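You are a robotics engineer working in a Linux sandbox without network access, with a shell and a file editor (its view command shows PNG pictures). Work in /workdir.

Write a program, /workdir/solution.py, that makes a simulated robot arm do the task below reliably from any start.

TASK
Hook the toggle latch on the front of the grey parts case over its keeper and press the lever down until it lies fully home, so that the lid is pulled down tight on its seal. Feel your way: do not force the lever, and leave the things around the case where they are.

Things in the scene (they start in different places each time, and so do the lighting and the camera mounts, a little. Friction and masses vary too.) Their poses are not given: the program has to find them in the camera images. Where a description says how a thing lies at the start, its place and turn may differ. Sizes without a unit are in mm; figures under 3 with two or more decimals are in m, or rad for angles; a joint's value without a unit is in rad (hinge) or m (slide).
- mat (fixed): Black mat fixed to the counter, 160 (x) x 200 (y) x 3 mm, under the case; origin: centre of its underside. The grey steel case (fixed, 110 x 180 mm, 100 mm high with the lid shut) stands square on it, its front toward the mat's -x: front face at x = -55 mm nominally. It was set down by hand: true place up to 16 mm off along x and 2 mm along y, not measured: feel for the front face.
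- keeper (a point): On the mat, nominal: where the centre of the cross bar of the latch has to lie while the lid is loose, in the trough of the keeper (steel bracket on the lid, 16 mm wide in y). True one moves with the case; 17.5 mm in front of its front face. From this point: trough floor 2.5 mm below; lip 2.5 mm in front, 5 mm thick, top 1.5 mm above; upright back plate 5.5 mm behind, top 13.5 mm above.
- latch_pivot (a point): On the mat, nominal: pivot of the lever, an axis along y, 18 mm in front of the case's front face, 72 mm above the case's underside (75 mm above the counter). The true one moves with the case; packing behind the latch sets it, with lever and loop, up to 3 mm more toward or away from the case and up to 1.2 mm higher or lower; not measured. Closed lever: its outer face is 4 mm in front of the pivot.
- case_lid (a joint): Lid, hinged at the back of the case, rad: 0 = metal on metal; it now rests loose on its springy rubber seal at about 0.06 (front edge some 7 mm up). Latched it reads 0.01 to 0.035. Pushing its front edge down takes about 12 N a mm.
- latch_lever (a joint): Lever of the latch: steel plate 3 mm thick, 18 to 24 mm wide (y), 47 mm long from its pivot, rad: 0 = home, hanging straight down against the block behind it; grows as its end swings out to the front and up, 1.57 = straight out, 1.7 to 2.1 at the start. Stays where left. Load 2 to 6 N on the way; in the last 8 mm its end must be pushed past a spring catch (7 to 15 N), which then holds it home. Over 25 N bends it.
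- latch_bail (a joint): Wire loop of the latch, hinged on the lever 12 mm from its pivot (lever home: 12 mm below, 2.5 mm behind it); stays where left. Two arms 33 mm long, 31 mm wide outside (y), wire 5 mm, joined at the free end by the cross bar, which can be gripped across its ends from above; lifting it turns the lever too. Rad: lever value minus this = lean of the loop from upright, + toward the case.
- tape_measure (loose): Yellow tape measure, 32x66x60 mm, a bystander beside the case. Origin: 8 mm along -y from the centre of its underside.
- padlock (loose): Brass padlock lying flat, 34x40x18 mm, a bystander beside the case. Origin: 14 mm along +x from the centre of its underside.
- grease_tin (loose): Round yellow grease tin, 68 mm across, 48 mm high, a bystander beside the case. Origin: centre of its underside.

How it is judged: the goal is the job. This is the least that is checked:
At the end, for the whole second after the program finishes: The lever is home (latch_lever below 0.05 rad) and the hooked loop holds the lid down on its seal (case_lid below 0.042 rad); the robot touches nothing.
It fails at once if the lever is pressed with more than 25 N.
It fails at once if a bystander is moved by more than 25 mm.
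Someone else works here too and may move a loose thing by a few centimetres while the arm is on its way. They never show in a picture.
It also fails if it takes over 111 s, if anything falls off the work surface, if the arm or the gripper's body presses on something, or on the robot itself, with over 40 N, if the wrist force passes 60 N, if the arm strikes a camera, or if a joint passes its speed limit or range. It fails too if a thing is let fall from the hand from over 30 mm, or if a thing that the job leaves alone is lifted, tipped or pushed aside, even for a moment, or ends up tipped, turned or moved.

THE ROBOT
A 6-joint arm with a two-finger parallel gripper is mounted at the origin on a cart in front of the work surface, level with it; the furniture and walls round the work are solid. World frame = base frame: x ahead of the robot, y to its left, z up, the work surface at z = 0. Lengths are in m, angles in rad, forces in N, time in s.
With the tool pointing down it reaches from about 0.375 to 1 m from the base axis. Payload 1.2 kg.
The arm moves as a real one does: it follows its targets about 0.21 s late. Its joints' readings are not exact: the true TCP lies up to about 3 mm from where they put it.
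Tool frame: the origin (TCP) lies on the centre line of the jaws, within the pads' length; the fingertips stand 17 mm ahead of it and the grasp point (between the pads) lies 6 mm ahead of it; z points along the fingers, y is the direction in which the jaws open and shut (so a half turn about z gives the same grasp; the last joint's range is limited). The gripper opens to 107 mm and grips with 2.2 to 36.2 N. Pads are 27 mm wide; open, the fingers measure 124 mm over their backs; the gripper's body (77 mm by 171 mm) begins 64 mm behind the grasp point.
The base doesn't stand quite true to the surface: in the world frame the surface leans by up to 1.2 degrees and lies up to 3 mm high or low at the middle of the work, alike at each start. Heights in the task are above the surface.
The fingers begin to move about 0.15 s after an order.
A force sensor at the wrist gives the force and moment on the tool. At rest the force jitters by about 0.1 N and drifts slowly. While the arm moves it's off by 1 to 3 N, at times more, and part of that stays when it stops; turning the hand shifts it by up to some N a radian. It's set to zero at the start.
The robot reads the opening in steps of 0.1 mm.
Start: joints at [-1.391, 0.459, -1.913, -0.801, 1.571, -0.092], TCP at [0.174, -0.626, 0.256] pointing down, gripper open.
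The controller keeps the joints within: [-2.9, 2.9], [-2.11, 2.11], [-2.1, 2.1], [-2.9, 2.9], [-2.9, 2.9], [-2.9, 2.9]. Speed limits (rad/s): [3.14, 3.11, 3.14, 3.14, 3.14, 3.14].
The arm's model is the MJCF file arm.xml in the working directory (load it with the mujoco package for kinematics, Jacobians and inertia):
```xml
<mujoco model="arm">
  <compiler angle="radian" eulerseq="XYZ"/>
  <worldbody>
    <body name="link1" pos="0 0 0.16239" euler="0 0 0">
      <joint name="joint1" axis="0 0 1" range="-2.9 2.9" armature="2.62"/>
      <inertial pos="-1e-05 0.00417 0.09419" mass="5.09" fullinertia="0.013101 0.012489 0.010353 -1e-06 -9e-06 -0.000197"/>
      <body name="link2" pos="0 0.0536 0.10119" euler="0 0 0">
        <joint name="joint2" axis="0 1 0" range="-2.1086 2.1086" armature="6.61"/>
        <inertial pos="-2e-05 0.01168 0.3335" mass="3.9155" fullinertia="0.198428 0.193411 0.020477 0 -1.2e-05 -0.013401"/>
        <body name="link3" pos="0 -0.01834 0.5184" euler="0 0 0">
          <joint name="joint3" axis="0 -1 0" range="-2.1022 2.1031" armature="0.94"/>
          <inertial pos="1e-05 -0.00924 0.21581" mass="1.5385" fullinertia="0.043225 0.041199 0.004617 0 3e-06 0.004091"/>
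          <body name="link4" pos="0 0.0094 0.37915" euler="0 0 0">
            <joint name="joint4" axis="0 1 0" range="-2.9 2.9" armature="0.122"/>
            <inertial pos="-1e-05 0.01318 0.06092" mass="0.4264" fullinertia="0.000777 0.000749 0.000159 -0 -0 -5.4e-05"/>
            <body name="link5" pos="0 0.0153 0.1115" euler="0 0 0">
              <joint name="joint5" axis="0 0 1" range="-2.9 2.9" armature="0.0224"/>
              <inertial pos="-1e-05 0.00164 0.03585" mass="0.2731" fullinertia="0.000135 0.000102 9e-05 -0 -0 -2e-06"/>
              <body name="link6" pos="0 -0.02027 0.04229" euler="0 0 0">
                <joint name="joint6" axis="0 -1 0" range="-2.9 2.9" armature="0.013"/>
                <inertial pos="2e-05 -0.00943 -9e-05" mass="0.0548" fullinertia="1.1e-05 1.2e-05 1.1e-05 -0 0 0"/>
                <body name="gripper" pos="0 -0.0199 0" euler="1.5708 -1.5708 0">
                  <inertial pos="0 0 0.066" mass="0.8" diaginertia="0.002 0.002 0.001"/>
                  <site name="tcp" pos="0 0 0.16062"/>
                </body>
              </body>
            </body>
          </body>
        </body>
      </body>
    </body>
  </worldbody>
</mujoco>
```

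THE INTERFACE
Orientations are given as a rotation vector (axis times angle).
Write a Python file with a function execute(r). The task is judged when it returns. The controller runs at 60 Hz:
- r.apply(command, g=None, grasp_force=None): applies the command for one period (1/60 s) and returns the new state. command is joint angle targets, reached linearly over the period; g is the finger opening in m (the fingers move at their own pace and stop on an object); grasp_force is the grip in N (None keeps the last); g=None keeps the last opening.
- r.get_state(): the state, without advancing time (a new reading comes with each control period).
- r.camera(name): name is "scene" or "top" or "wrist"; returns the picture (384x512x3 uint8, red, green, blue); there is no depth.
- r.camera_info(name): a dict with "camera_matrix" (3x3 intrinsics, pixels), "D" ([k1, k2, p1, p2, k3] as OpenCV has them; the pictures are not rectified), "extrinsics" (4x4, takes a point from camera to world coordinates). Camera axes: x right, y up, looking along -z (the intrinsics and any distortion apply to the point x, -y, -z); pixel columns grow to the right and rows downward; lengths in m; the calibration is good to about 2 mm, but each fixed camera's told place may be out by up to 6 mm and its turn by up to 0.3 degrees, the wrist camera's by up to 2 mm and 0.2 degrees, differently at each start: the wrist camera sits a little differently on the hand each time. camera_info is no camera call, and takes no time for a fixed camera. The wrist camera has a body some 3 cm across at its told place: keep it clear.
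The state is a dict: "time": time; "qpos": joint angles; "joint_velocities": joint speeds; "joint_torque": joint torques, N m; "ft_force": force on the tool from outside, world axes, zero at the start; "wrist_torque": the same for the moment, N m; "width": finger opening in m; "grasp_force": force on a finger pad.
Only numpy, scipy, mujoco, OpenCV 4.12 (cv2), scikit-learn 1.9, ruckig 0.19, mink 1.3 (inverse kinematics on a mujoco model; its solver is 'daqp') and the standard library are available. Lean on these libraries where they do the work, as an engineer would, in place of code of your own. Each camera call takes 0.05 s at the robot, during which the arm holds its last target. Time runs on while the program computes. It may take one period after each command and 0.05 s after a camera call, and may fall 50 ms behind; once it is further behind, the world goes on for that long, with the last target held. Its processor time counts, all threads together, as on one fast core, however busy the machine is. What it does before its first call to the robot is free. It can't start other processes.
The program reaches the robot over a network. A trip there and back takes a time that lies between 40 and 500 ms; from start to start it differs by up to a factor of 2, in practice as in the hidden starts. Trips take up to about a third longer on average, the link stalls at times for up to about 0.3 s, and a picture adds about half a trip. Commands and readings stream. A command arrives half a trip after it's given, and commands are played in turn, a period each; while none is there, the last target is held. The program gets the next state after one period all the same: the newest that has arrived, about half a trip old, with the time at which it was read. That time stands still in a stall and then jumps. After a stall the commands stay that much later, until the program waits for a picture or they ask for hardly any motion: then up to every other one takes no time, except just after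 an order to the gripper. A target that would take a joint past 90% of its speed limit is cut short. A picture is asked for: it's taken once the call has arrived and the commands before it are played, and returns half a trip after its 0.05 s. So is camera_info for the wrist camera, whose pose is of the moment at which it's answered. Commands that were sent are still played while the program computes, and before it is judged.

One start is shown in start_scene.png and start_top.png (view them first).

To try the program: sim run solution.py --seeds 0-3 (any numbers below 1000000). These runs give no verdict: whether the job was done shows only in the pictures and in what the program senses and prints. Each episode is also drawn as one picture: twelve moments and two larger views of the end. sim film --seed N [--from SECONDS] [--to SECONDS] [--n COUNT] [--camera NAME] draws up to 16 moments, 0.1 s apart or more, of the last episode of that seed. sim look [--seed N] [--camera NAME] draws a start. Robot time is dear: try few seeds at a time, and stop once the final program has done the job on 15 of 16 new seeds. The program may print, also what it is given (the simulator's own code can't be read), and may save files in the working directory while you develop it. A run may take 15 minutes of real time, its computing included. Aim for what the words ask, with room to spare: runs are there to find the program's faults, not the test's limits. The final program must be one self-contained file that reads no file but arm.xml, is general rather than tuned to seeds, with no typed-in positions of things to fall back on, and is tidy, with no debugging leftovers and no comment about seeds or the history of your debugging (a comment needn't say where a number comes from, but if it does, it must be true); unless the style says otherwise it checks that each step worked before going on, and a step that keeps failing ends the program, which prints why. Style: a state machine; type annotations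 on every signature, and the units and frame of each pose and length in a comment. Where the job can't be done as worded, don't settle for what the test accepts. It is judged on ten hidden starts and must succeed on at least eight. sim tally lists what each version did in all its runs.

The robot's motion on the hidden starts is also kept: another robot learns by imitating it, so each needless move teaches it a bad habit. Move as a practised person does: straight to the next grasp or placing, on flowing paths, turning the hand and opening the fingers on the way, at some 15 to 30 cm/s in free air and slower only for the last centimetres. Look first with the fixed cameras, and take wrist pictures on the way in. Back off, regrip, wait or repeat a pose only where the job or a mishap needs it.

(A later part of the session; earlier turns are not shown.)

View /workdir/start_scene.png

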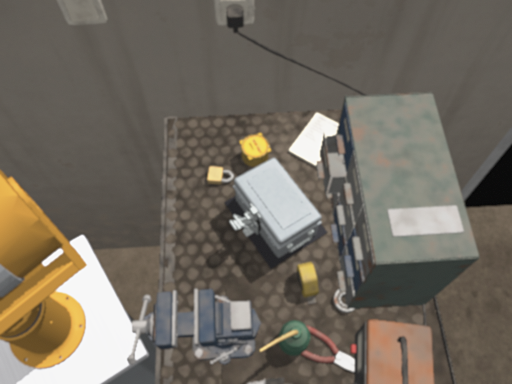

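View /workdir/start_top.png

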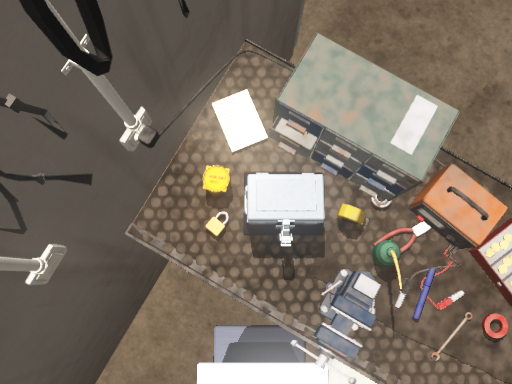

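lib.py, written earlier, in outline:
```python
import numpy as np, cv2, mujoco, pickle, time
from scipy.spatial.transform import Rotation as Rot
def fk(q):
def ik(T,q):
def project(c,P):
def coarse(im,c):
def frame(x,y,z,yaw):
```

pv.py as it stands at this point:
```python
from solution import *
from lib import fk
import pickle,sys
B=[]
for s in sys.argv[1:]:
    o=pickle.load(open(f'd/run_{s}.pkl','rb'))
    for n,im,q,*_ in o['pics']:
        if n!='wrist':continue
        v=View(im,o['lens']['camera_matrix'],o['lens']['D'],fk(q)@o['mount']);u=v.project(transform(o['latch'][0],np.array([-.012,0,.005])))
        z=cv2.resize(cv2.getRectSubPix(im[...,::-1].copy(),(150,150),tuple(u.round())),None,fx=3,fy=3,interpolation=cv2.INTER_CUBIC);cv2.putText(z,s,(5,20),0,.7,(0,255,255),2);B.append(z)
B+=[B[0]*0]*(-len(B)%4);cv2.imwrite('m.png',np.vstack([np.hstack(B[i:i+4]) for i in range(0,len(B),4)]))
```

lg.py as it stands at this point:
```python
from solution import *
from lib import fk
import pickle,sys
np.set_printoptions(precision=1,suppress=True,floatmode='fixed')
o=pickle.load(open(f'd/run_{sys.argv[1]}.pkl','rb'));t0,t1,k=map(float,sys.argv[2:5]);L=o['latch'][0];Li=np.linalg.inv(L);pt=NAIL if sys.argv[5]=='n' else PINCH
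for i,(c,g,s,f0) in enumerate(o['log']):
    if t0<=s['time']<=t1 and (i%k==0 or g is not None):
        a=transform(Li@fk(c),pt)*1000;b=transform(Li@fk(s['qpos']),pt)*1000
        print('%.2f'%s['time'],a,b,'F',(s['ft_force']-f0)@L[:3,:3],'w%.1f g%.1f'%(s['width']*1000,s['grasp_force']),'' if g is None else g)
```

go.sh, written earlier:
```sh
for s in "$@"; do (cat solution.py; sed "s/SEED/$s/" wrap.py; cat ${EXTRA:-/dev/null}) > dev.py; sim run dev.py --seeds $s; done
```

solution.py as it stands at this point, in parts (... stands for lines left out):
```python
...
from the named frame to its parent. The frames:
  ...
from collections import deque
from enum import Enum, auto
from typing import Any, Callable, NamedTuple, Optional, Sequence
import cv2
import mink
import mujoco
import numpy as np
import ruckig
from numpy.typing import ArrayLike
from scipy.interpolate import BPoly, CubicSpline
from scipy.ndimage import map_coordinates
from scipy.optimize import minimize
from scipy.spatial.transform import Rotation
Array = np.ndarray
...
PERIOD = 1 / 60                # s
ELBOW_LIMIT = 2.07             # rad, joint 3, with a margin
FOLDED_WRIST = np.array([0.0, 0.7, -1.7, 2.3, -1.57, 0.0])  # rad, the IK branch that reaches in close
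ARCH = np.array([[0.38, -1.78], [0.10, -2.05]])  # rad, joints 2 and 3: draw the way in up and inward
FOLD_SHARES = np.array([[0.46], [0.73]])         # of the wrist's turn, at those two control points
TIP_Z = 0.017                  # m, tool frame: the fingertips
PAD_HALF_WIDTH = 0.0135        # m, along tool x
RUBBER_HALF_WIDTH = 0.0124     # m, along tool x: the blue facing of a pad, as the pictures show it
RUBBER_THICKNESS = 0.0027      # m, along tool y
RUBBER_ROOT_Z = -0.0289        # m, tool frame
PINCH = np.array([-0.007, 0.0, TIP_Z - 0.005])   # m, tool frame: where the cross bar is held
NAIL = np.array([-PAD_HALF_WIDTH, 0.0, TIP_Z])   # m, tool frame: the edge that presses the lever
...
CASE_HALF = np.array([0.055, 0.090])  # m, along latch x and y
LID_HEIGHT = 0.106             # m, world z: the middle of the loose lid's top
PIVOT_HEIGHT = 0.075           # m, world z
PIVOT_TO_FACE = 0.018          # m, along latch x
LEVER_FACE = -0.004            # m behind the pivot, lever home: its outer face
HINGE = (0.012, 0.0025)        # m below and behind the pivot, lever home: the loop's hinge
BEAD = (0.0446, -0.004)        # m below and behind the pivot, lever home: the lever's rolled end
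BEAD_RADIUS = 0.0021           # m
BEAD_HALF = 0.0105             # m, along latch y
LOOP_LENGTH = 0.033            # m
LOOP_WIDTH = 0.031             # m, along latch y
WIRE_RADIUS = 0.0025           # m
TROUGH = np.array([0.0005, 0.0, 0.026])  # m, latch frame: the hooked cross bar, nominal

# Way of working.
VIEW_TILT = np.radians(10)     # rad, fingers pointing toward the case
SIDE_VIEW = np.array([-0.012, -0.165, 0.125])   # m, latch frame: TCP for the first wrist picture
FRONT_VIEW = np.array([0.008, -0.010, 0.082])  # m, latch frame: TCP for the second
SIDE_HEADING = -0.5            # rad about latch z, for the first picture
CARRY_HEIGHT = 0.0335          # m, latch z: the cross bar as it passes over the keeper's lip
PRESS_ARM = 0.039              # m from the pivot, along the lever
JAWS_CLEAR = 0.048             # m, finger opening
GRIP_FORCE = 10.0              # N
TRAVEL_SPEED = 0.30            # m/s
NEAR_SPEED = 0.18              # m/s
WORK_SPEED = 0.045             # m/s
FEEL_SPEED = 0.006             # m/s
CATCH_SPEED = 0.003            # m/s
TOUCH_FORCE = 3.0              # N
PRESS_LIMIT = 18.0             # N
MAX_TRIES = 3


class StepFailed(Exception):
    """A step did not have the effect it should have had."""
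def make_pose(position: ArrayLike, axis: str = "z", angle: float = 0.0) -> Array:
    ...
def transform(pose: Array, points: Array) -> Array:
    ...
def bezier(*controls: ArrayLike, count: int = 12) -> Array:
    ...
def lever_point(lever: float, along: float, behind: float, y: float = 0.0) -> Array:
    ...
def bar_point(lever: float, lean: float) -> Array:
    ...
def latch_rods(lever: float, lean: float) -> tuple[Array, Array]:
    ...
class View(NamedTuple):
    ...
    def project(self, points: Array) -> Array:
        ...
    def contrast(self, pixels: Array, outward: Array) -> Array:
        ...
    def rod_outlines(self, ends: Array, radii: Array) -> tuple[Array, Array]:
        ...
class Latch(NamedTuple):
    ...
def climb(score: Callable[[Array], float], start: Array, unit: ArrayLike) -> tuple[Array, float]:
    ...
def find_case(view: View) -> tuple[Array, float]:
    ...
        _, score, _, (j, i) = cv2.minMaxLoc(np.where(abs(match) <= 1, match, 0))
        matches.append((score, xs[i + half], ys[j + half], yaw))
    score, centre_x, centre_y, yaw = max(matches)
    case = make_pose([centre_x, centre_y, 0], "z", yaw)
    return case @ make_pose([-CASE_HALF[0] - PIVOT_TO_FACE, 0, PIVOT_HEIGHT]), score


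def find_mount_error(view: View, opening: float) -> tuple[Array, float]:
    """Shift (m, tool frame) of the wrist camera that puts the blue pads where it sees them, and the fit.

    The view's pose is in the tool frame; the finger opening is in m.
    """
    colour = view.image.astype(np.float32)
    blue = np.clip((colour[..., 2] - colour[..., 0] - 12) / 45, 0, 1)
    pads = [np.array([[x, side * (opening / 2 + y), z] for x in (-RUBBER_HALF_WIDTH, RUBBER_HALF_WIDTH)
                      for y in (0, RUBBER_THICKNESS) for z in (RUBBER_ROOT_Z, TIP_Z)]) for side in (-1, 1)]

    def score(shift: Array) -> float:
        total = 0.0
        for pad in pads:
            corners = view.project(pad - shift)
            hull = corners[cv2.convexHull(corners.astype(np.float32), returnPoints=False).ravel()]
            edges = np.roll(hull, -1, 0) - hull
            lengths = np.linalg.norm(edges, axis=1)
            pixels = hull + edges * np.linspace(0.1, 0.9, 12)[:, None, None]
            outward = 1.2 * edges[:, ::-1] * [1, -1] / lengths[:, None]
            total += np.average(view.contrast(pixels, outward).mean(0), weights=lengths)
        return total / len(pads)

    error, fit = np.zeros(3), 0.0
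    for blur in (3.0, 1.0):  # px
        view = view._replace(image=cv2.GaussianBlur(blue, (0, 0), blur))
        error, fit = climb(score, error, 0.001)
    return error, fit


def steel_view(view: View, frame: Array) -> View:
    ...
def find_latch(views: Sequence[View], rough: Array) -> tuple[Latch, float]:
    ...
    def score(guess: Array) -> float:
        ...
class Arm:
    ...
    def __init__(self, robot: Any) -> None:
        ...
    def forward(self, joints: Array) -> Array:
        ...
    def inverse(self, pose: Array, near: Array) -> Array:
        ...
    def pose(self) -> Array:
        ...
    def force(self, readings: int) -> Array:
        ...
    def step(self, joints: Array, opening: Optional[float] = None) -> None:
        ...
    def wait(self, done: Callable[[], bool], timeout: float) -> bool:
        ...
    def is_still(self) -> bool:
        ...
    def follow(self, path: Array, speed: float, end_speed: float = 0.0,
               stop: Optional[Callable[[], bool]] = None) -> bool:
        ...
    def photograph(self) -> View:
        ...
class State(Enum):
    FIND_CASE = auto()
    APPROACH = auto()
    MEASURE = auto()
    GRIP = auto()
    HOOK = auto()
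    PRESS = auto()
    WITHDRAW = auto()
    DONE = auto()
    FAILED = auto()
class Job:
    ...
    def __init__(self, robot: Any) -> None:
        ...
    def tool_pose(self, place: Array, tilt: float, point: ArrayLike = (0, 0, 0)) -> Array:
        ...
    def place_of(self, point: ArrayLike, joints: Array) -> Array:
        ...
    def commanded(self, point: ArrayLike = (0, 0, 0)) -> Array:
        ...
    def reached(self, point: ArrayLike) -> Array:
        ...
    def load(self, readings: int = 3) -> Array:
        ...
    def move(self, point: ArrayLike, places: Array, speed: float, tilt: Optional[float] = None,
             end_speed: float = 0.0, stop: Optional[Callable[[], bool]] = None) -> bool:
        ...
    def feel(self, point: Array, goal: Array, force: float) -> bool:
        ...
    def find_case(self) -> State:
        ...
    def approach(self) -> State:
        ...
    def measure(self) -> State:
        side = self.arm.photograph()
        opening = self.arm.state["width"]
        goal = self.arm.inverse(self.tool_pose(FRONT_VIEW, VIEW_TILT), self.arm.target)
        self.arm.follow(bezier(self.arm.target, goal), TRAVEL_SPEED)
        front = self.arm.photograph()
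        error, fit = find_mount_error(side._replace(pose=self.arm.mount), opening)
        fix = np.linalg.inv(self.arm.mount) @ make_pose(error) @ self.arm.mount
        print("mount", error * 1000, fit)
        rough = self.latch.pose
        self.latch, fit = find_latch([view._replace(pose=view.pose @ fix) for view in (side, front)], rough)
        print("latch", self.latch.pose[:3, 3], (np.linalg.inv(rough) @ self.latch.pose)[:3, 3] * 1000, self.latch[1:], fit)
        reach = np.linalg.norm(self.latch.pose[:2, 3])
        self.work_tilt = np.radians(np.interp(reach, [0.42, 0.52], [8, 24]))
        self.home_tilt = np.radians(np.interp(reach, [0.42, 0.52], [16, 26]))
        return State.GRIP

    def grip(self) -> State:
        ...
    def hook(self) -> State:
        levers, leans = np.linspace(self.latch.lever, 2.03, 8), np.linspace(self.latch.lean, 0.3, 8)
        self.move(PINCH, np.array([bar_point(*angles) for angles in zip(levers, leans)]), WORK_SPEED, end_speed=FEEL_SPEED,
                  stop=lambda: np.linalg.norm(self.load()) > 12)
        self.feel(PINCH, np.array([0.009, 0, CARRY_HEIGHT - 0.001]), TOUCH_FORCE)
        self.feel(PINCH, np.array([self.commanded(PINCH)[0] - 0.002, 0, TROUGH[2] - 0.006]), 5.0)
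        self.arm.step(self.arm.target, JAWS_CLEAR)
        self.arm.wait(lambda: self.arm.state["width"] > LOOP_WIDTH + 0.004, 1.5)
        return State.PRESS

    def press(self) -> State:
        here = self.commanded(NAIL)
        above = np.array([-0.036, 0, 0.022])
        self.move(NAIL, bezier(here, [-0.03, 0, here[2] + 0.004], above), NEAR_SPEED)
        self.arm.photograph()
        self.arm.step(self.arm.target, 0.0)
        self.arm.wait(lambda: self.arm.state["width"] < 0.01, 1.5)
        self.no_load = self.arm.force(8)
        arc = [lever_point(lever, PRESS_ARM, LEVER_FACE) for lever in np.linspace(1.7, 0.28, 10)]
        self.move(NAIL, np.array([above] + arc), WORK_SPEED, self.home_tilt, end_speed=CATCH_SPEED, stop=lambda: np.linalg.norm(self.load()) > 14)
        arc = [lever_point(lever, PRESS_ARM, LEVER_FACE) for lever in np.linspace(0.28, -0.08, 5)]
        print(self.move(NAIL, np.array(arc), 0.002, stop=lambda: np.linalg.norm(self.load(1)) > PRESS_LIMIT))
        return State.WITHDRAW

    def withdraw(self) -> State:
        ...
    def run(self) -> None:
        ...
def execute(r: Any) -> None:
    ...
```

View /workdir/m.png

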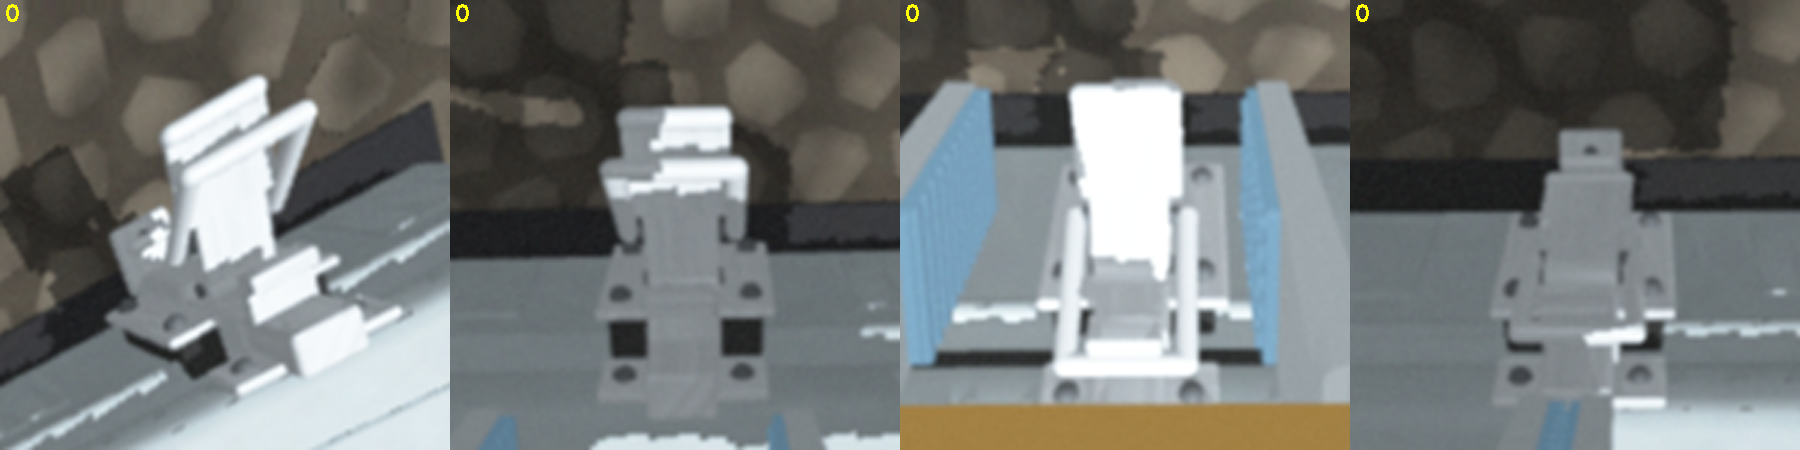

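```bash
cd /workdir; python - <<'E'
s=open('solution.py').read()
s=s.replace("TOUCH_FORCE = 3.0 ","TOUCH_FORCE = 8.0 ").replace("TROUGH[2] - 0.006]), 5.0)","TROUGH[2] - 0.008]), 10.0)").replace("[0.009, 0, CARRY","[0.012, 0, CARRY").replace("PRESS_ARM = 0.039","PRESS_ARM = 0.038")
s=s.replace("0.28, -0.08, 5","0.28, -0.15, 5").replace("np.array(arc), 0.002, stop=lambda: np.linalg.norm(self.load(1)) > PRESS_LIMIT)","np.array(arc), 0.004, stop=lambda: np.linalg.norm(self.load(1)) > PRESS_LIMIT or (self.reached(NAIL)[0] > -0.0043 and self.load()[0] < -4))")
open('solution.py','w').write(s)
E
cat > pl.py <<'E'
from solution import *
from lib import fk
import pickle,sys
rows=[]
for sd in sys.argv[1:]:
    o=pickle.load(open(f'd/run_{sd}.pkl','rb'));L=o['latch'][0];Li=np.linalg.inv(L);G=o['log']
    T=[Li@fk(s['qpos']) for c,g,s,f in G];P=np.array([transform(t,PINCH) for t in T])*1e3;N=np.array([transform(t,NAIL) for t in T])*1e3
    F=np.array([(s['ft_force']-f)@L[:3,:3] for c,g,s,f in G]);w=np.array([s['width'] for c,g,s,f in G]);gf=np.array([s['grasp_force'] for c,g,s,f in G])
    h=(abs(w-.031)<.003)&(gf>3);p=(w<.003)&(np.arange(len(w))<=np.where((w<.003)&(N[:,2]<-30),N[:,0],-99).argmax()+6)
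    def plot(x,m,lo,hi,name,st):
        im=np.full((300,480,3),255,'u1');X=lambda v:(v-lo)/(hi-lo)*480;Y=lambda v:150-v*7
        for v in range(-20,21,5):cv2.line(im,(0,Y(v)),(480,Y(v)),(215,)*3 if v else (0,0,0));cv2.putText(im,str(v),(2,Y(v)),0,.35,(0,0,0))
        for v in range(lo,hi,st):cv2.line(im,(int(X(v)),0),(int(X(v)),300),(215,)*3);cv2.putText(im,str(v),(int(X(v)),298),0,.35,(0,0,0))
        for k,c in enumerate([(0,0,255),(0,160,0),(255,0,0)]):cv2.polylines(im,[np.c_[X(x[m]),Y(F[m,k])].astype('i4')],False,c)
        cv2.putText(im,sd+' '+name,(40,14),0,.5,(0,0,0));return im
    rows.append(np.hstack([plot(P[:,0],h,-20,12,'hook vs x',2),plot(P[:,2],h&(P[:,0]>-6),20,38,'hook vs z',2),plot(N[:,2],p,-40,10,'press vs z',5),plot(N[:,0],p,-18,2,'press vs x',2)]))
cv2.imwrite('m2.png',np.vstack(rows))
E
sh go.sh 31 42 20 23; python pl.py 31 42 20 23; python pv.py 31 42 20 23
```

View /workdir/m.png

View /workdir/m2.png

```text
seed 31: ran (25.6 s, 0.31 s of it while the program computed)
  peaks (forces smoothed over 0.04 s; joint_speed as a share of its limit): {'wrist_N': 20.71, 'joint_speed': 0.44}
  printed:
    mount [-0.326 -2.16   1.349] 0.41390675424839507
    latch [ 0.52  -0.071  0.075] [-6.976 -2.651 -0.146] (1.7104828138989348, -0.7484446837974907) 0.20132733970221742
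    grip 8.475 0.030397 10.002586226910353 [-3.418 -3.985  3.314]
    feel True 11.4583 [ 0.71  -0.267 33.783] [-13.504  -6.926   4.346]
    feel True 14.1917 [ 0.323 -0.317 25.436] [-3.754 -6.468 17.196]
    True
seed 31 drawn, picture: /workdir/pics/film_10_31.png
1 run
seed 42: ran (27.23 s, 0.35 s of it while the program computed)
  peaks (forces smoothed over 0.04 s; joint_speed as a share of its limit): {'wrist_N': 18.8, 'joint_speed': 0.45}
  printed:
    mount [0.989 0.045 1.67 ] 0.542691713254433
    latch [ 0.425 -0.057  0.073] [-5.516  3.558 -1.645] (1.993163502912846, -0.49190184861790026) 0.20754608327214585
    grip 9.1083 0.030397 10.005957540124655 [-1.108  0.154  2.901]
    feel True 12.5083 [ 6.526 -0.176 33.294] [-13.644  -5.838   1.006]
    feel True 14.95 [ 6.053 -0.222 25.807] [-3.349 -5.209 17.599]
    True
seed 42 drawn, picture: /workdir/pics/film_11_42.png
1 run
seed 20: ran (26.74 s, 0.31 s of it while the program computed)
  peaks (forces smoothed over 0.04 s; joint_speed as a share of its limit): {'wrist_N': 19.55, 'joint_speed': 0.44}
  printed:
    mount [ 0.917 -0.781  1.968] 0.6114734899981806
    latch [ 0.433 -0.013  0.074] [ 0.261  7.832 -0.659] (1.6787214709913258, -0.7205074331315392) 0.19771883760656805
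    grip 8.9583 0.030397 10.00325582921505 [-1.666  1.232  2.432]
    feel True 12.0833 [ 3.194  0.053 33.766] [-12.704   1.92    1.12 ]
    feel True 14.4417 [ 2.709  0.06  25.554] [-1.627  3.002 18.144]
    True
seed 20 drawn, picture: /workdir/pics/film_12_20.png
1 run
seed 23: ran (24.85 s, 0.33 s of it while the program computed)
  peaks (forces smoothed over 0.04 s; joint_speed as a share of its limit): {'wrist_N': 19.46, 'joint_speed': 0.41}
  printed:
    mount [ 1.099 -1.017  2.849] 0.6273452751428161
    latch [0.512 0.038 0.074] [ 2.537  3.752 -1.041] (1.8107934858521093, -0.6339148723645324) 0.19803364284320069
    grip 8.5 0.030397 10.002483688294888 [-2.946 -3.652  4.028]
    feel True 11.5 [ 2.321 -0.229 32.119] [-11.897  -4.577   3.65 ]
    feel True 13.525 [ 1.923 -0.264 25.972] [-1.982 -5.233 15.936]
    True
seed 23 drawn, picture: /workdir/pics/film_13_23.png
1 run
```

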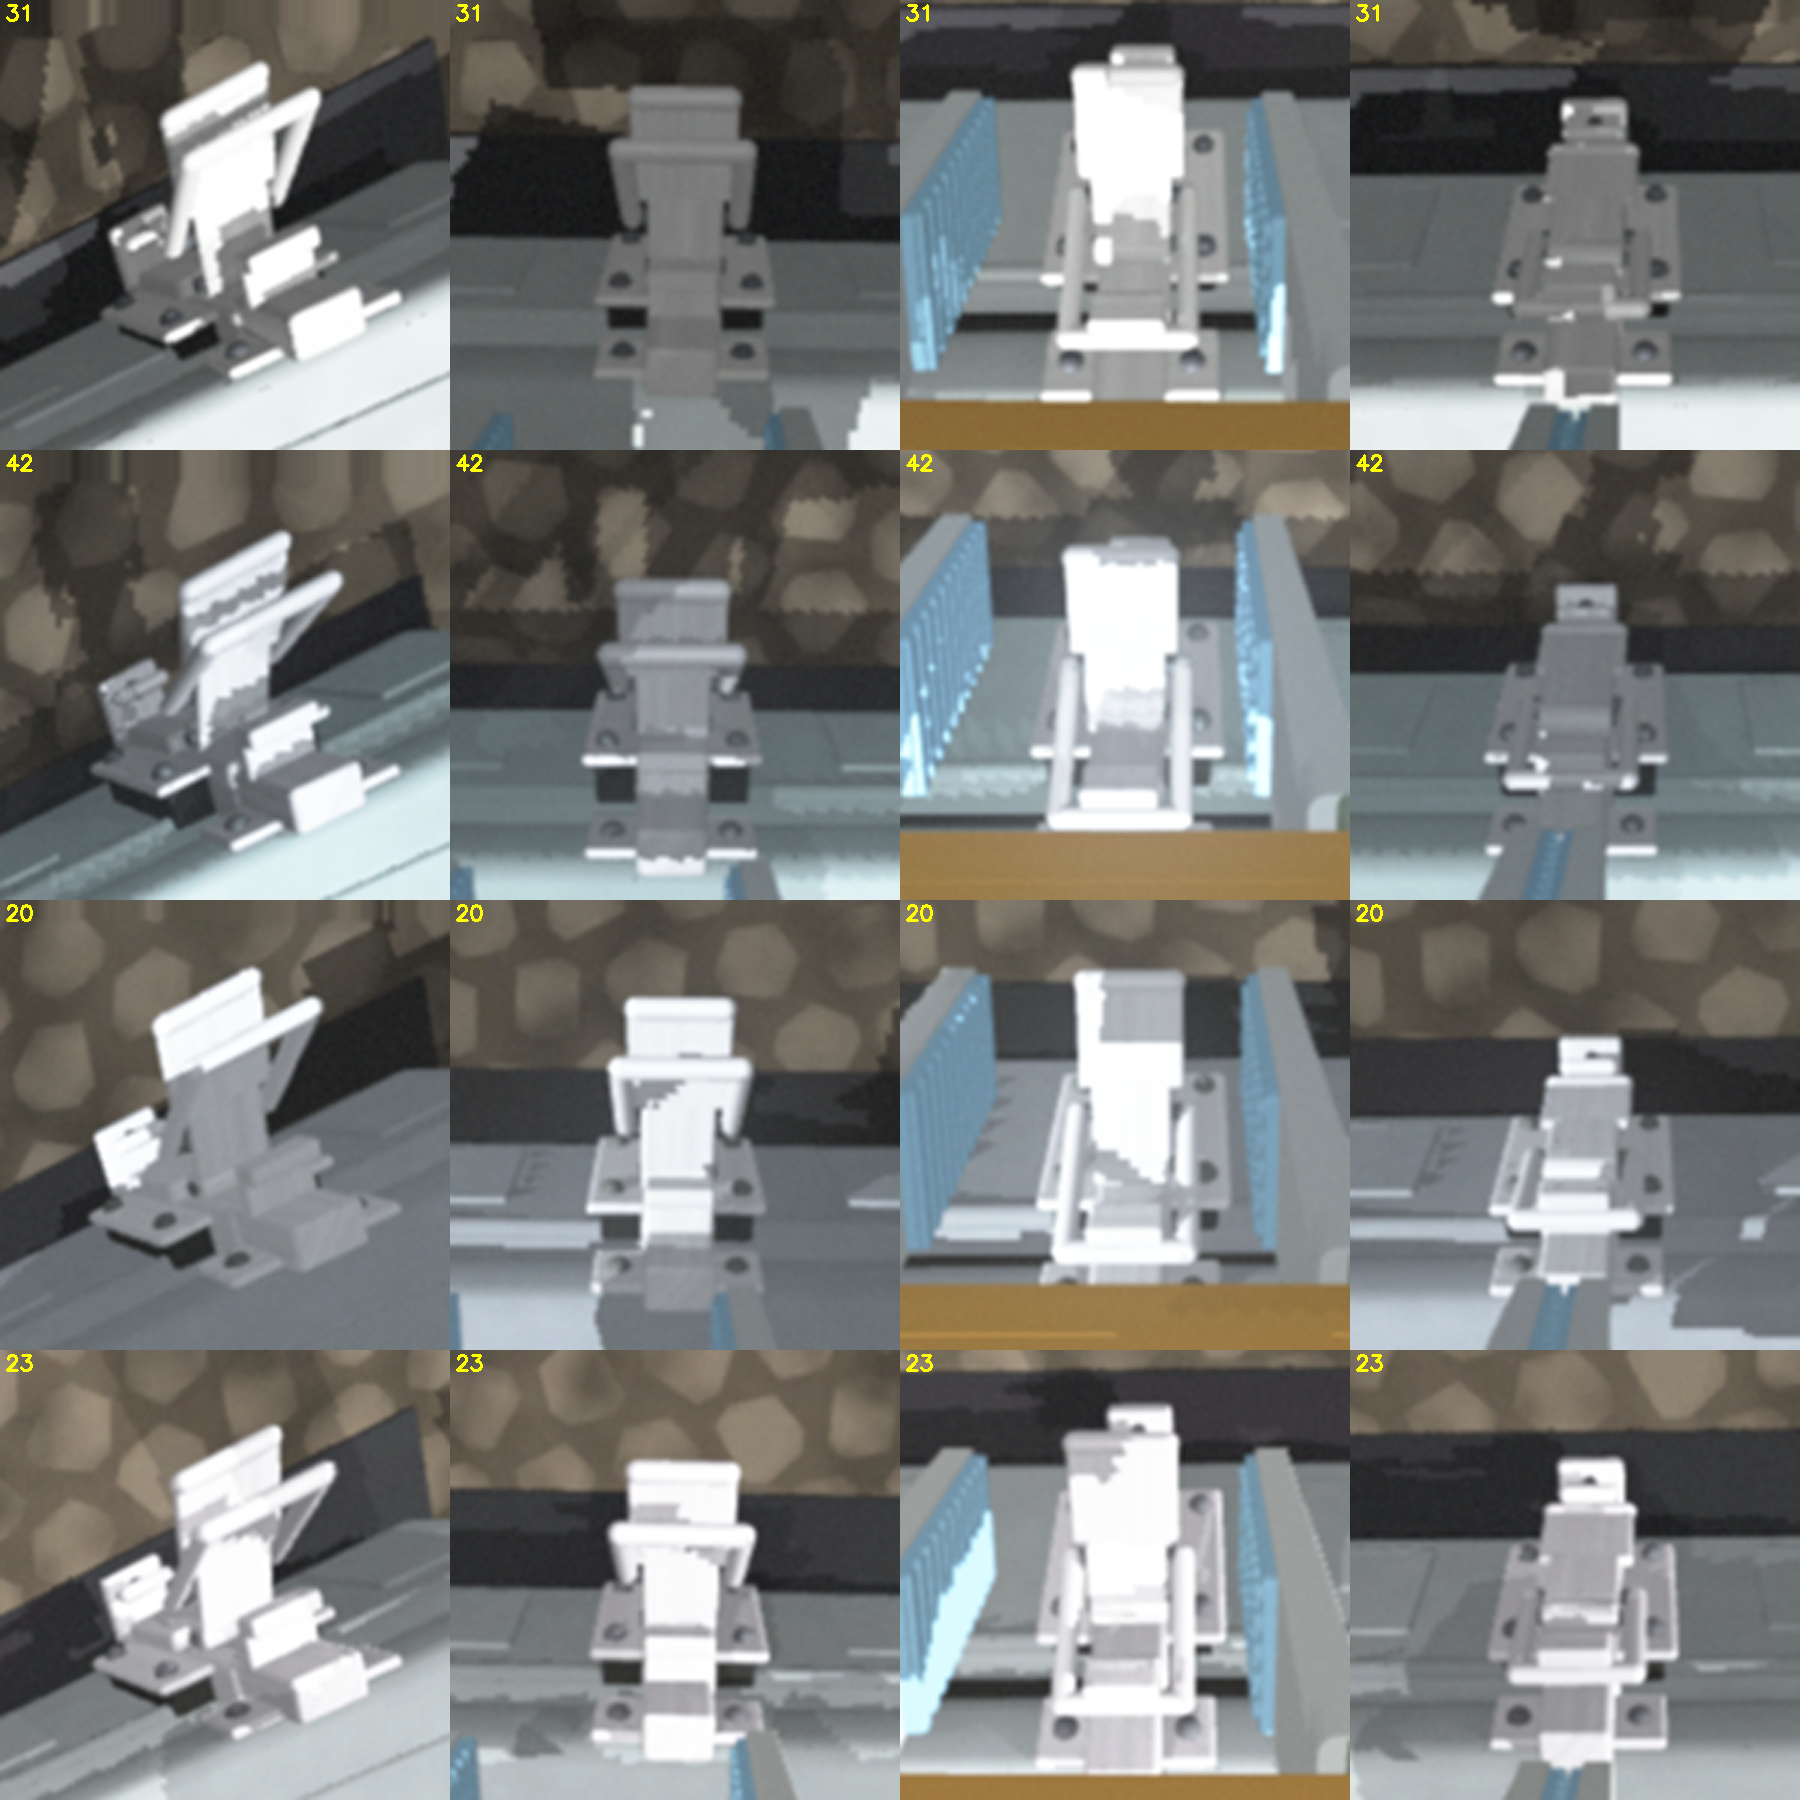

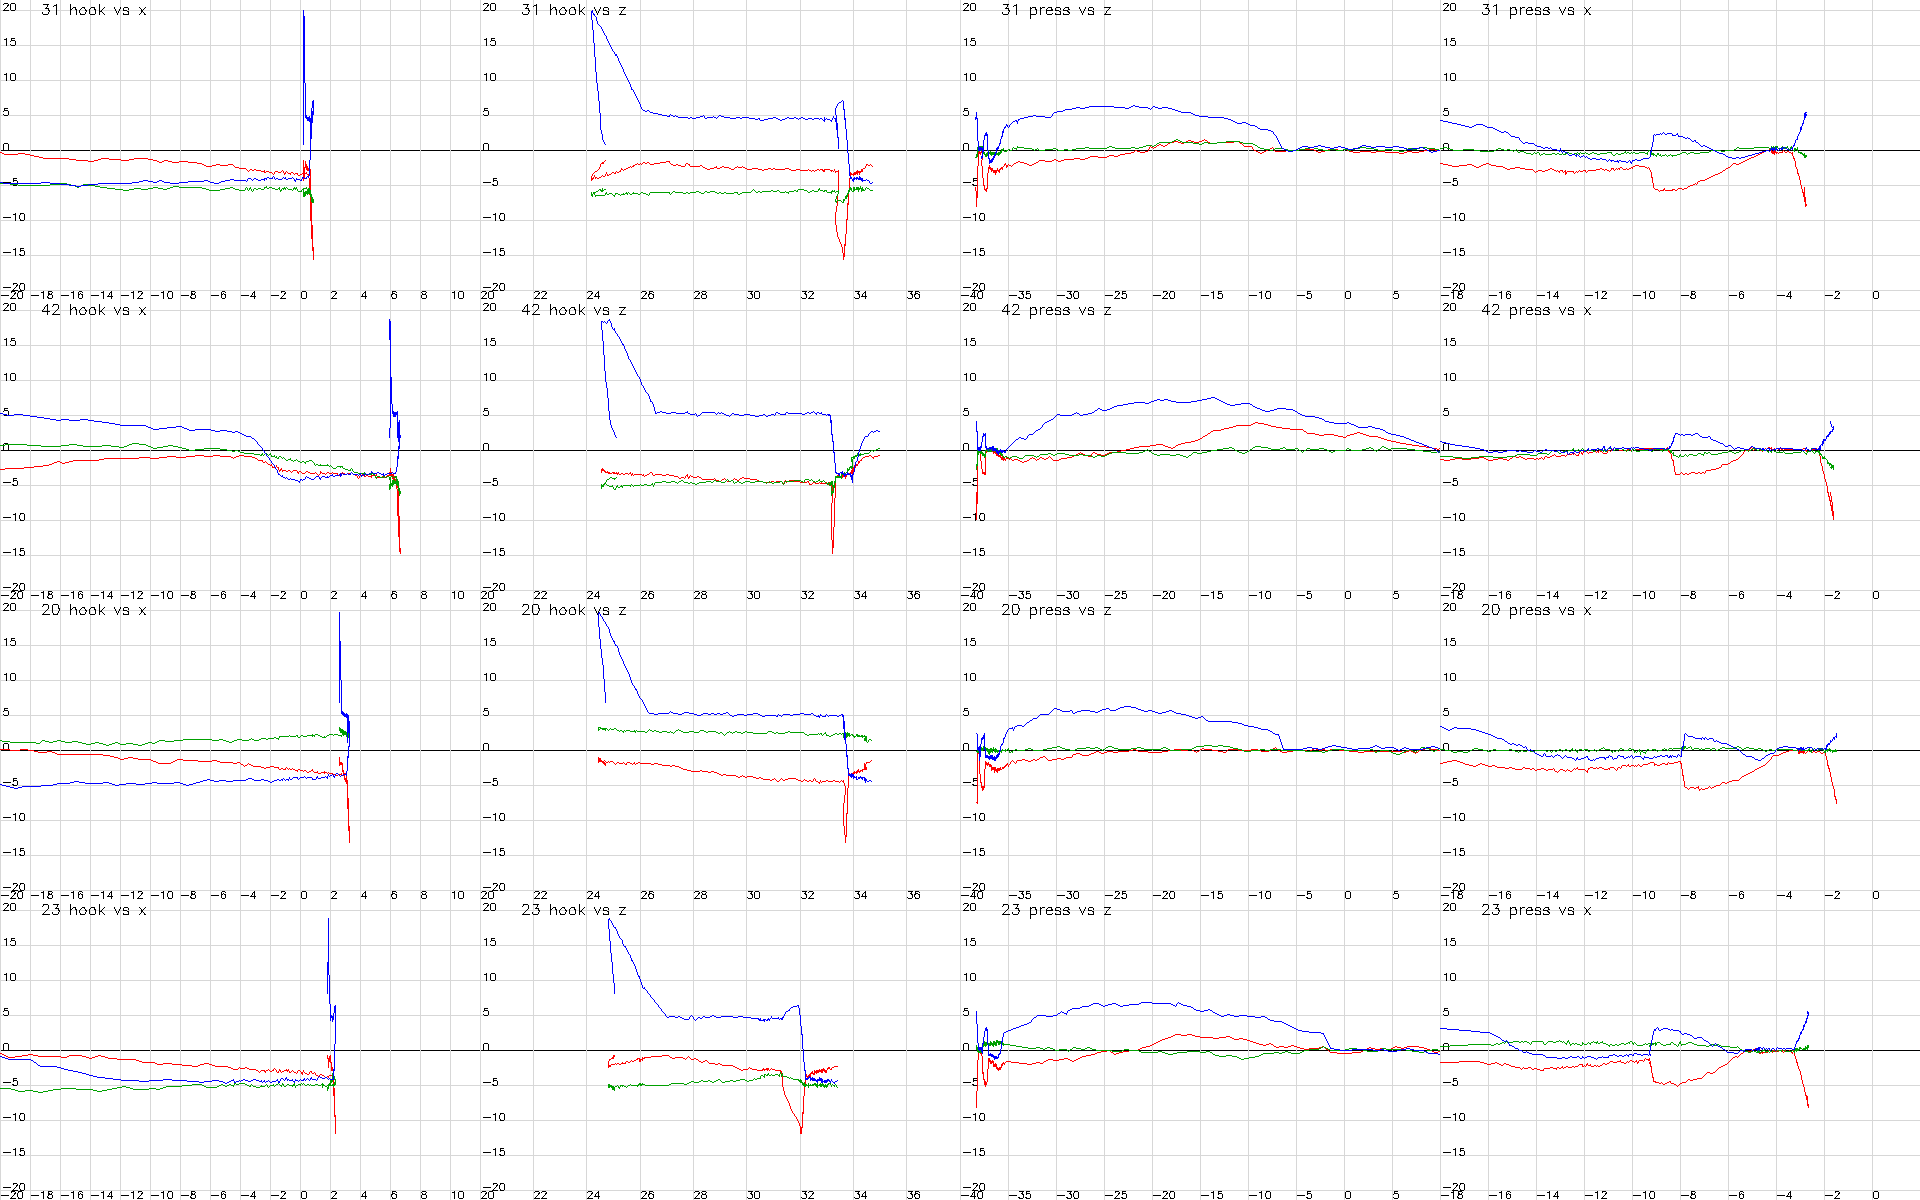

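```bash
cd /workdir; python lg.py 23 7.7 10 5 p; cat > t9.py <<'E'
from solution import *
import solution,inspect,pickle,glob,sys,time
from lib import fk
np.set_printoptions(precision=2,suppress=True,floatmode='fixed')
o=pickle.load(open(glob.glob('d/p0*')[0],'rb'))
for n in('top','scene'):
    c=o[n][1];L,s=find_case(View(o[n][0],c['camera_matrix'],c['D'],c['extrinsics']));print(n,L[:3,3]*1e3,L[1,0],s)
src=inspect.getsource(find_mount_error).replace("(colour[..., 2] - colour[..., 0] - 12) / 45","((colour[..., 2] - colour[..., 0]) / (colour[..., 2] + colour[..., 0] + 30) - 0.05) / 0.15").replace('find_mount_error','fm2');exec(src)
for sd in sys.argv[1:]:
    o=pickle.load(open(f'd/run_{sd}.pkl','rb'));W=[p for p in o['pics'] if p[0]=='wrist'][:2];M=o['mount']
    for gain in([1,1,1],[.6]*3,[1.4]*3,[1.1,1,.88],[.9,1,1.1]):
        V=[View(np.clip(p[1]*np.array(gain),0,255).astype('u1'),o['lens']['camera_matrix'],o['lens']['D'],fk(p[2])@M) for p in W]
        e,f=find_mount_error(V[0]._replace(pose=M),.048);e2,f2=fm2(V[0]._replace(pose=M),.048)
        l,f3=find_latch(V,W[0][4]);print(sd,gain,e*1e3,'%.2f'%f,e2*1e3,'%.2f'%f2,l.pose[:3,3]*1e3,np.array([l.pose[1,0],*l[1:],f3]))
    print('   empty place fit %.3f'%find_latch(V,W[0][4]@make_pose([0,-.05,0]))[1], 'off by 25mm %.3f'%find_latch(V,W[0][4]@make_pose([.03,0,0]))[1])
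E
python t9.py 0 31 42 20 23
```

```text
7.72 [-31.8  -0.0  27.0] [-30.0  -0.4  35.6] F [-1.5 -1.7 -0.2] w48.0 g0.0 
7.79 [-31.8  -0.0  27.0] [-31.1  -0.0  31.7] F [-1.3 -2.0 -0.4] w48.0 g0.0 
7.88 [-31.8  -0.0  27.0] [-31.4   0.1  29.4] F [-1.9 -2.2 -0.1] w48.0 g0.0 
7.97 [-31.8  -0.0  27.0] [-31.4   0.1  28.3] F [-1.4 -1.9 -0.2] w40.9 g0.0 
8.04 [-31.8  -0.0  27.0] [-31.6  -0.5  27.9] F [ 0.1 -1.9  1.4] w30.4 g9.3 
8.13 [-31.8  -0.0  27.0] [-31.9  -0.5  27.6] F [-1.2 -2.4  2.7] w30.4 g10.0 
8.22 [-31.8  -0.0  27.0] [-32.0  -0.5  27.4] F [-1.8 -2.6  2.9] w30.4 g10.0 
8.29 [-31.8  -0.0  27.0] [-32.1  -0.5  27.3] F [-2.3 -2.9  3.5] w30.4 g10.0 
8.38 [-31.8  -0.0  27.0] [-32.2  -0.5  27.2] F [-2.7 -3.4  3.8] w30.4 g10.0 
8.47 [-31.8  -0.0  27.0] [-32.2  -0.5  27.1] F [-3.0 -3.4  3.9] w30.4 g10.0 
8.53 [-31.7  -0.0  27.1] [-32.2  -0.5  27.1] F [-2.8 -3.9  3.8] w30.4 g10.0 
8.63 [-30.4  -0.0  28.1] [-32.1  -0.5  27.0] F [-2.7 -4.3  3.9] w30.4 g10.0 
8.69 [-27.6   0.0  30.0] [-32.1  -0.4  27.0] F [-2.9 -4.4  3.7] w30.4 g10.0 
8.80 [-24.5   0.0  31.8] [-32.1  -0.4  27.0] F [-3.0 -4.4  3.9] w30.4 g10.0 
8.88 [-21.3  -0.0  33.2] [-31.9  -0.4  27.1] F [-2.7 -4.8  3.3] w30.4 g10.0 
8.97 [-17.9   0.0  34.2] [-30.5  -0.4  28.2] F [-2.6 -6.0  2.8] w30.4 g10.0 
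9.03 [-14.5  -0.0  34.9] [-28.8  -0.4  29.3] F [-2.7 -5.5  2.1] w30.4 g10.0 
9.13 [-10.9  -0.0  35.3] [-25.2  -0.3  31.1] F [-1.9 -5.9  1.1] w30.4 g10.0 
9.22 [-7.4 -0.0 35.3] [-21.8  -0.3  32.4] F [-1.2 -5.8  0.1] w30.4 g10.0 
9.29 [-4.0 -0.0 35.0] [-18.7  -0.3  33.2] F [-0.9 -5.9 -1.3] w30.4 g10.0 
9.38 [-2.3 -0.0 34.7] [-15.3  -0.3  33.8] F [-0.8 -5.5 -2.9] w30.4 g10.0 
9.47 [-1.9 -0.0 34.6] [-11.7  -0.3  34.0] F [-1.4 -5.2 -4.4] w30.4 g10.0 
9.53 [-1.5 -0.0 34.5] [-9.4 -0.2 33.9] F [-2.0 -5.6 -4.3] w30.4 g10.0 
9.62 [-1.0 -0.0 34.4] [-6.2 -0.2 33.5] F [-2.0 -5.4 -4.4] w30.4 g10.0 
9.72 [-0.5 -0.0 34.4] [-4.4 -0.2 33.2] F [-2.7 -5.2 -4.3] w30.4 g10.0 
9.78 [-0.1 -0.0 34.3] [-3.8 -0.2 33.1] F [-2.6 -4.7 -4.3] w30.4 g10.0 
9.86 [ 0.4 -0.0 34.2] [-3.1 -0.2 33.0] F [-2.8 -5.2 -4.2] w30.4 g10.0 
9.95 [ 0.9 -0.0 34.2] [-2.5 -0.2 33.0] F [-3.0 -5.2 -4.6] w30.4 g10.0 
top [463.90 -56.58  75.00] -0.15643446504023087 0.9255523085594177
scene [455.40 -60.37  75.00] -0.10452846326765347 0.8883146047592163
0 [1, 1, 1] [ 1.63 -1.45  2.09] 0.65 [ 1.72 -1.45  1.88] 0.65 [460.94 -59.49  74.86] [-0.15  1.78 -0.72  0.20]
0 [0.6, 0.6, 0.6] [ 1.76 -1.43  1.81] 0.34 [ 1.75 -1.45  1.83] 0.62 [462.16 -59.88  74.58] [-0.16  1.76 -0.75  0.18]
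0 [1.4, 1.4, 1.4] [ 1.46 -1.48  2.41] 0.63 [ 1.70 -1.46  1.93] 0.65 [460.67 -59.42  75.46] [-0.14  1.78 -0.72  0.15]
0 [1.1, 1, 0.88] [ 2.01 -1.36  1.25] 0.26 [ 2.01 -1.37  1.23] 0.26 [461.66 -59.37  74.81] [-0.14  1.76 -0.74  0.22]
0 [0.9, 1, 1.1] [ 1.79 -1.47  1.96] 0.40 [ 1.72 -1.47  1.91] 0.40 [460.95 -59.44  74.92] [-0.15  1.79 -0.72  0.18]
   empty place fit 0.071 off by 25mm 0.061
31 [1, 1, 1] [-0.34 -2.16  1.42] 0.41 [-0.57 -2.21  1.59] 0.46 [520.29 -68.65  76.26] [-0.03  1.71 -0.76  0.20]
31 [0.6, 0.6, 0.6] [-0.17 -2.15  1.18] 0.19 [-0.55 -2.21  1.57] 0.43 [520.73 -68.84  76.21] [-0.03  1.71 -0.76  0.15]
31 [1.4, 1.4, 1.4] [-0.47 -2.21  1.73] 0.58 [-0.58 -2.21  1.63] 0.48 [519.75 -68.80  76.55] [-0.03  1.71 -0.75  0.20]
31 [1.1, 1, 0.88] [ 0.00 -2.09  0.69] 0.11 [-0.34 -2.15  0.80] 0.14 [520.71 -68.83  76.12] [-0.03  1.71 -0.76  0.17]
31 [0.9, 1, 1.1] [-0.49 -2.21  1.82] 0.49 [-0.98 -2.26  2.13] 0.33 [520.10 -68.79  76.42] [-0.03  1.70 -0.75  0.19]
   empty place fit 0.064 off by 25mm 0.084
42 [1, 1, 1] [0.94 0.04 1.70] 0.54 [0.80 0.05 1.91] 0.56 [426.21 -56.56  74.27] [ 0.36  2.00 -0.49  0.20]
42 [0.6, 0.6, 0.6] [1.12 0.05 1.50] 0.30 [0.91 0.05 1.92] 0.52 [425.99 -56.34  73.48] [ 0.36  2.01 -0.48  0.15]
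42 [1.4, 1.4, 1.4] [0.83 0.03 2.24] 0.57 [0.87 0.05 2.11] 0.51 [425.66 -61.64  83.73] [ 0.35  1.99 -0.52  0.11]
42 [1.1, 1, 0.88] [1.50 0.11 1.15] 0.21 [1.31 0.12 0.94] 0.20 [426.04 -56.20  73.41] [ 0.37  2.01 -0.48  0.19]
42 [0.9, 1, 1.1] [0.87 0.04 2.01] 0.43 [0.55 0.03 2.19] 0.32 [426.23 -56.56  74.34] [ 0.36  2.00 -0.49  0.19]
   empty place fit 0.072 off by 25mm 0.071
20 [1, 1, 1] [ 0.87 -0.78  2.01] 0.61 [ 0.93 -0.78  1.94] 0.56 [434.64 -12.48  75.91] [-0.18  1.66 -0.73  0.20]
20 [0.6, 0.6, 0.6] [ 0.96 -0.78  1.86] 0.34 [ 0.92 -0.78  1.93] 0.52 [434.65 -12.21  75.10] [-0.17  1.69 -0.72  0.21]
20 [1.4, 1.4, 1.4] [ 0.81 -0.80  2.15] 0.55 [ 0.85 -0.80  2.02] 0.47 [434.43 -13.11  77.20] [-0.20  1.63 -0.75  0.13]
20 [1.1, 1, 0.88] [ 1.27 -0.72  1.09] 0.18 [ 1.36 -0.69  0.86] 0.13 [434.59 -12.21  75.19] [-0.17  1.69 -0.72  0.24]
20 [0.9, 1, 1.1] [ 0.87 -0.77  2.04] 0.45 [ 0.94 -0.75  2.05] 0.44 [434.29 -12.31  75.64] [-0.18  1.69 -0.71  0.16]
   empty place fit 0.058 off by 25mm 0.056
23 [1, 1, 1] [ 1.07 -1.02  2.90] 0.63 [ 1.22 -0.99  2.82] 0.50 [512.35  39.33  76.13] [-0.24  1.83 -0.61  0.19]
23 [0.6, 0.6, 0.6] [ 1.22 -0.97  2.73] 0.35 [ 1.24 -0.98  2.79] 0.47 [513.22  39.66  74.57] [-0.23  1.84 -0.61  0.24]
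23 [1.4, 1.4, 1.4] [ 1.15 -1.06  3.04] 0.55 [ 1.20 -1.02  2.96] 0.41 [510.94  39.58  75.72] [-0.23  1.89 -0.58  0.12]
23 [1.1, 1, 0.88] [ 1.53 -0.86  2.32] 0.18 [ 1.60 -0.82  2.19] 0.11 [513.30  39.52  75.17] [-0.23  1.83 -0.62  0.26]
23 [0.9, 1, 1.1] [ 1.02 -1.05  3.13] 0.42 [ 1.03 -1.10  3.16] 0.46 [512.60  38.77  76.91] [-0.25  1.82 -0.63  0.16]
   empty place fit 0.058 off by 25mm 0.061
```

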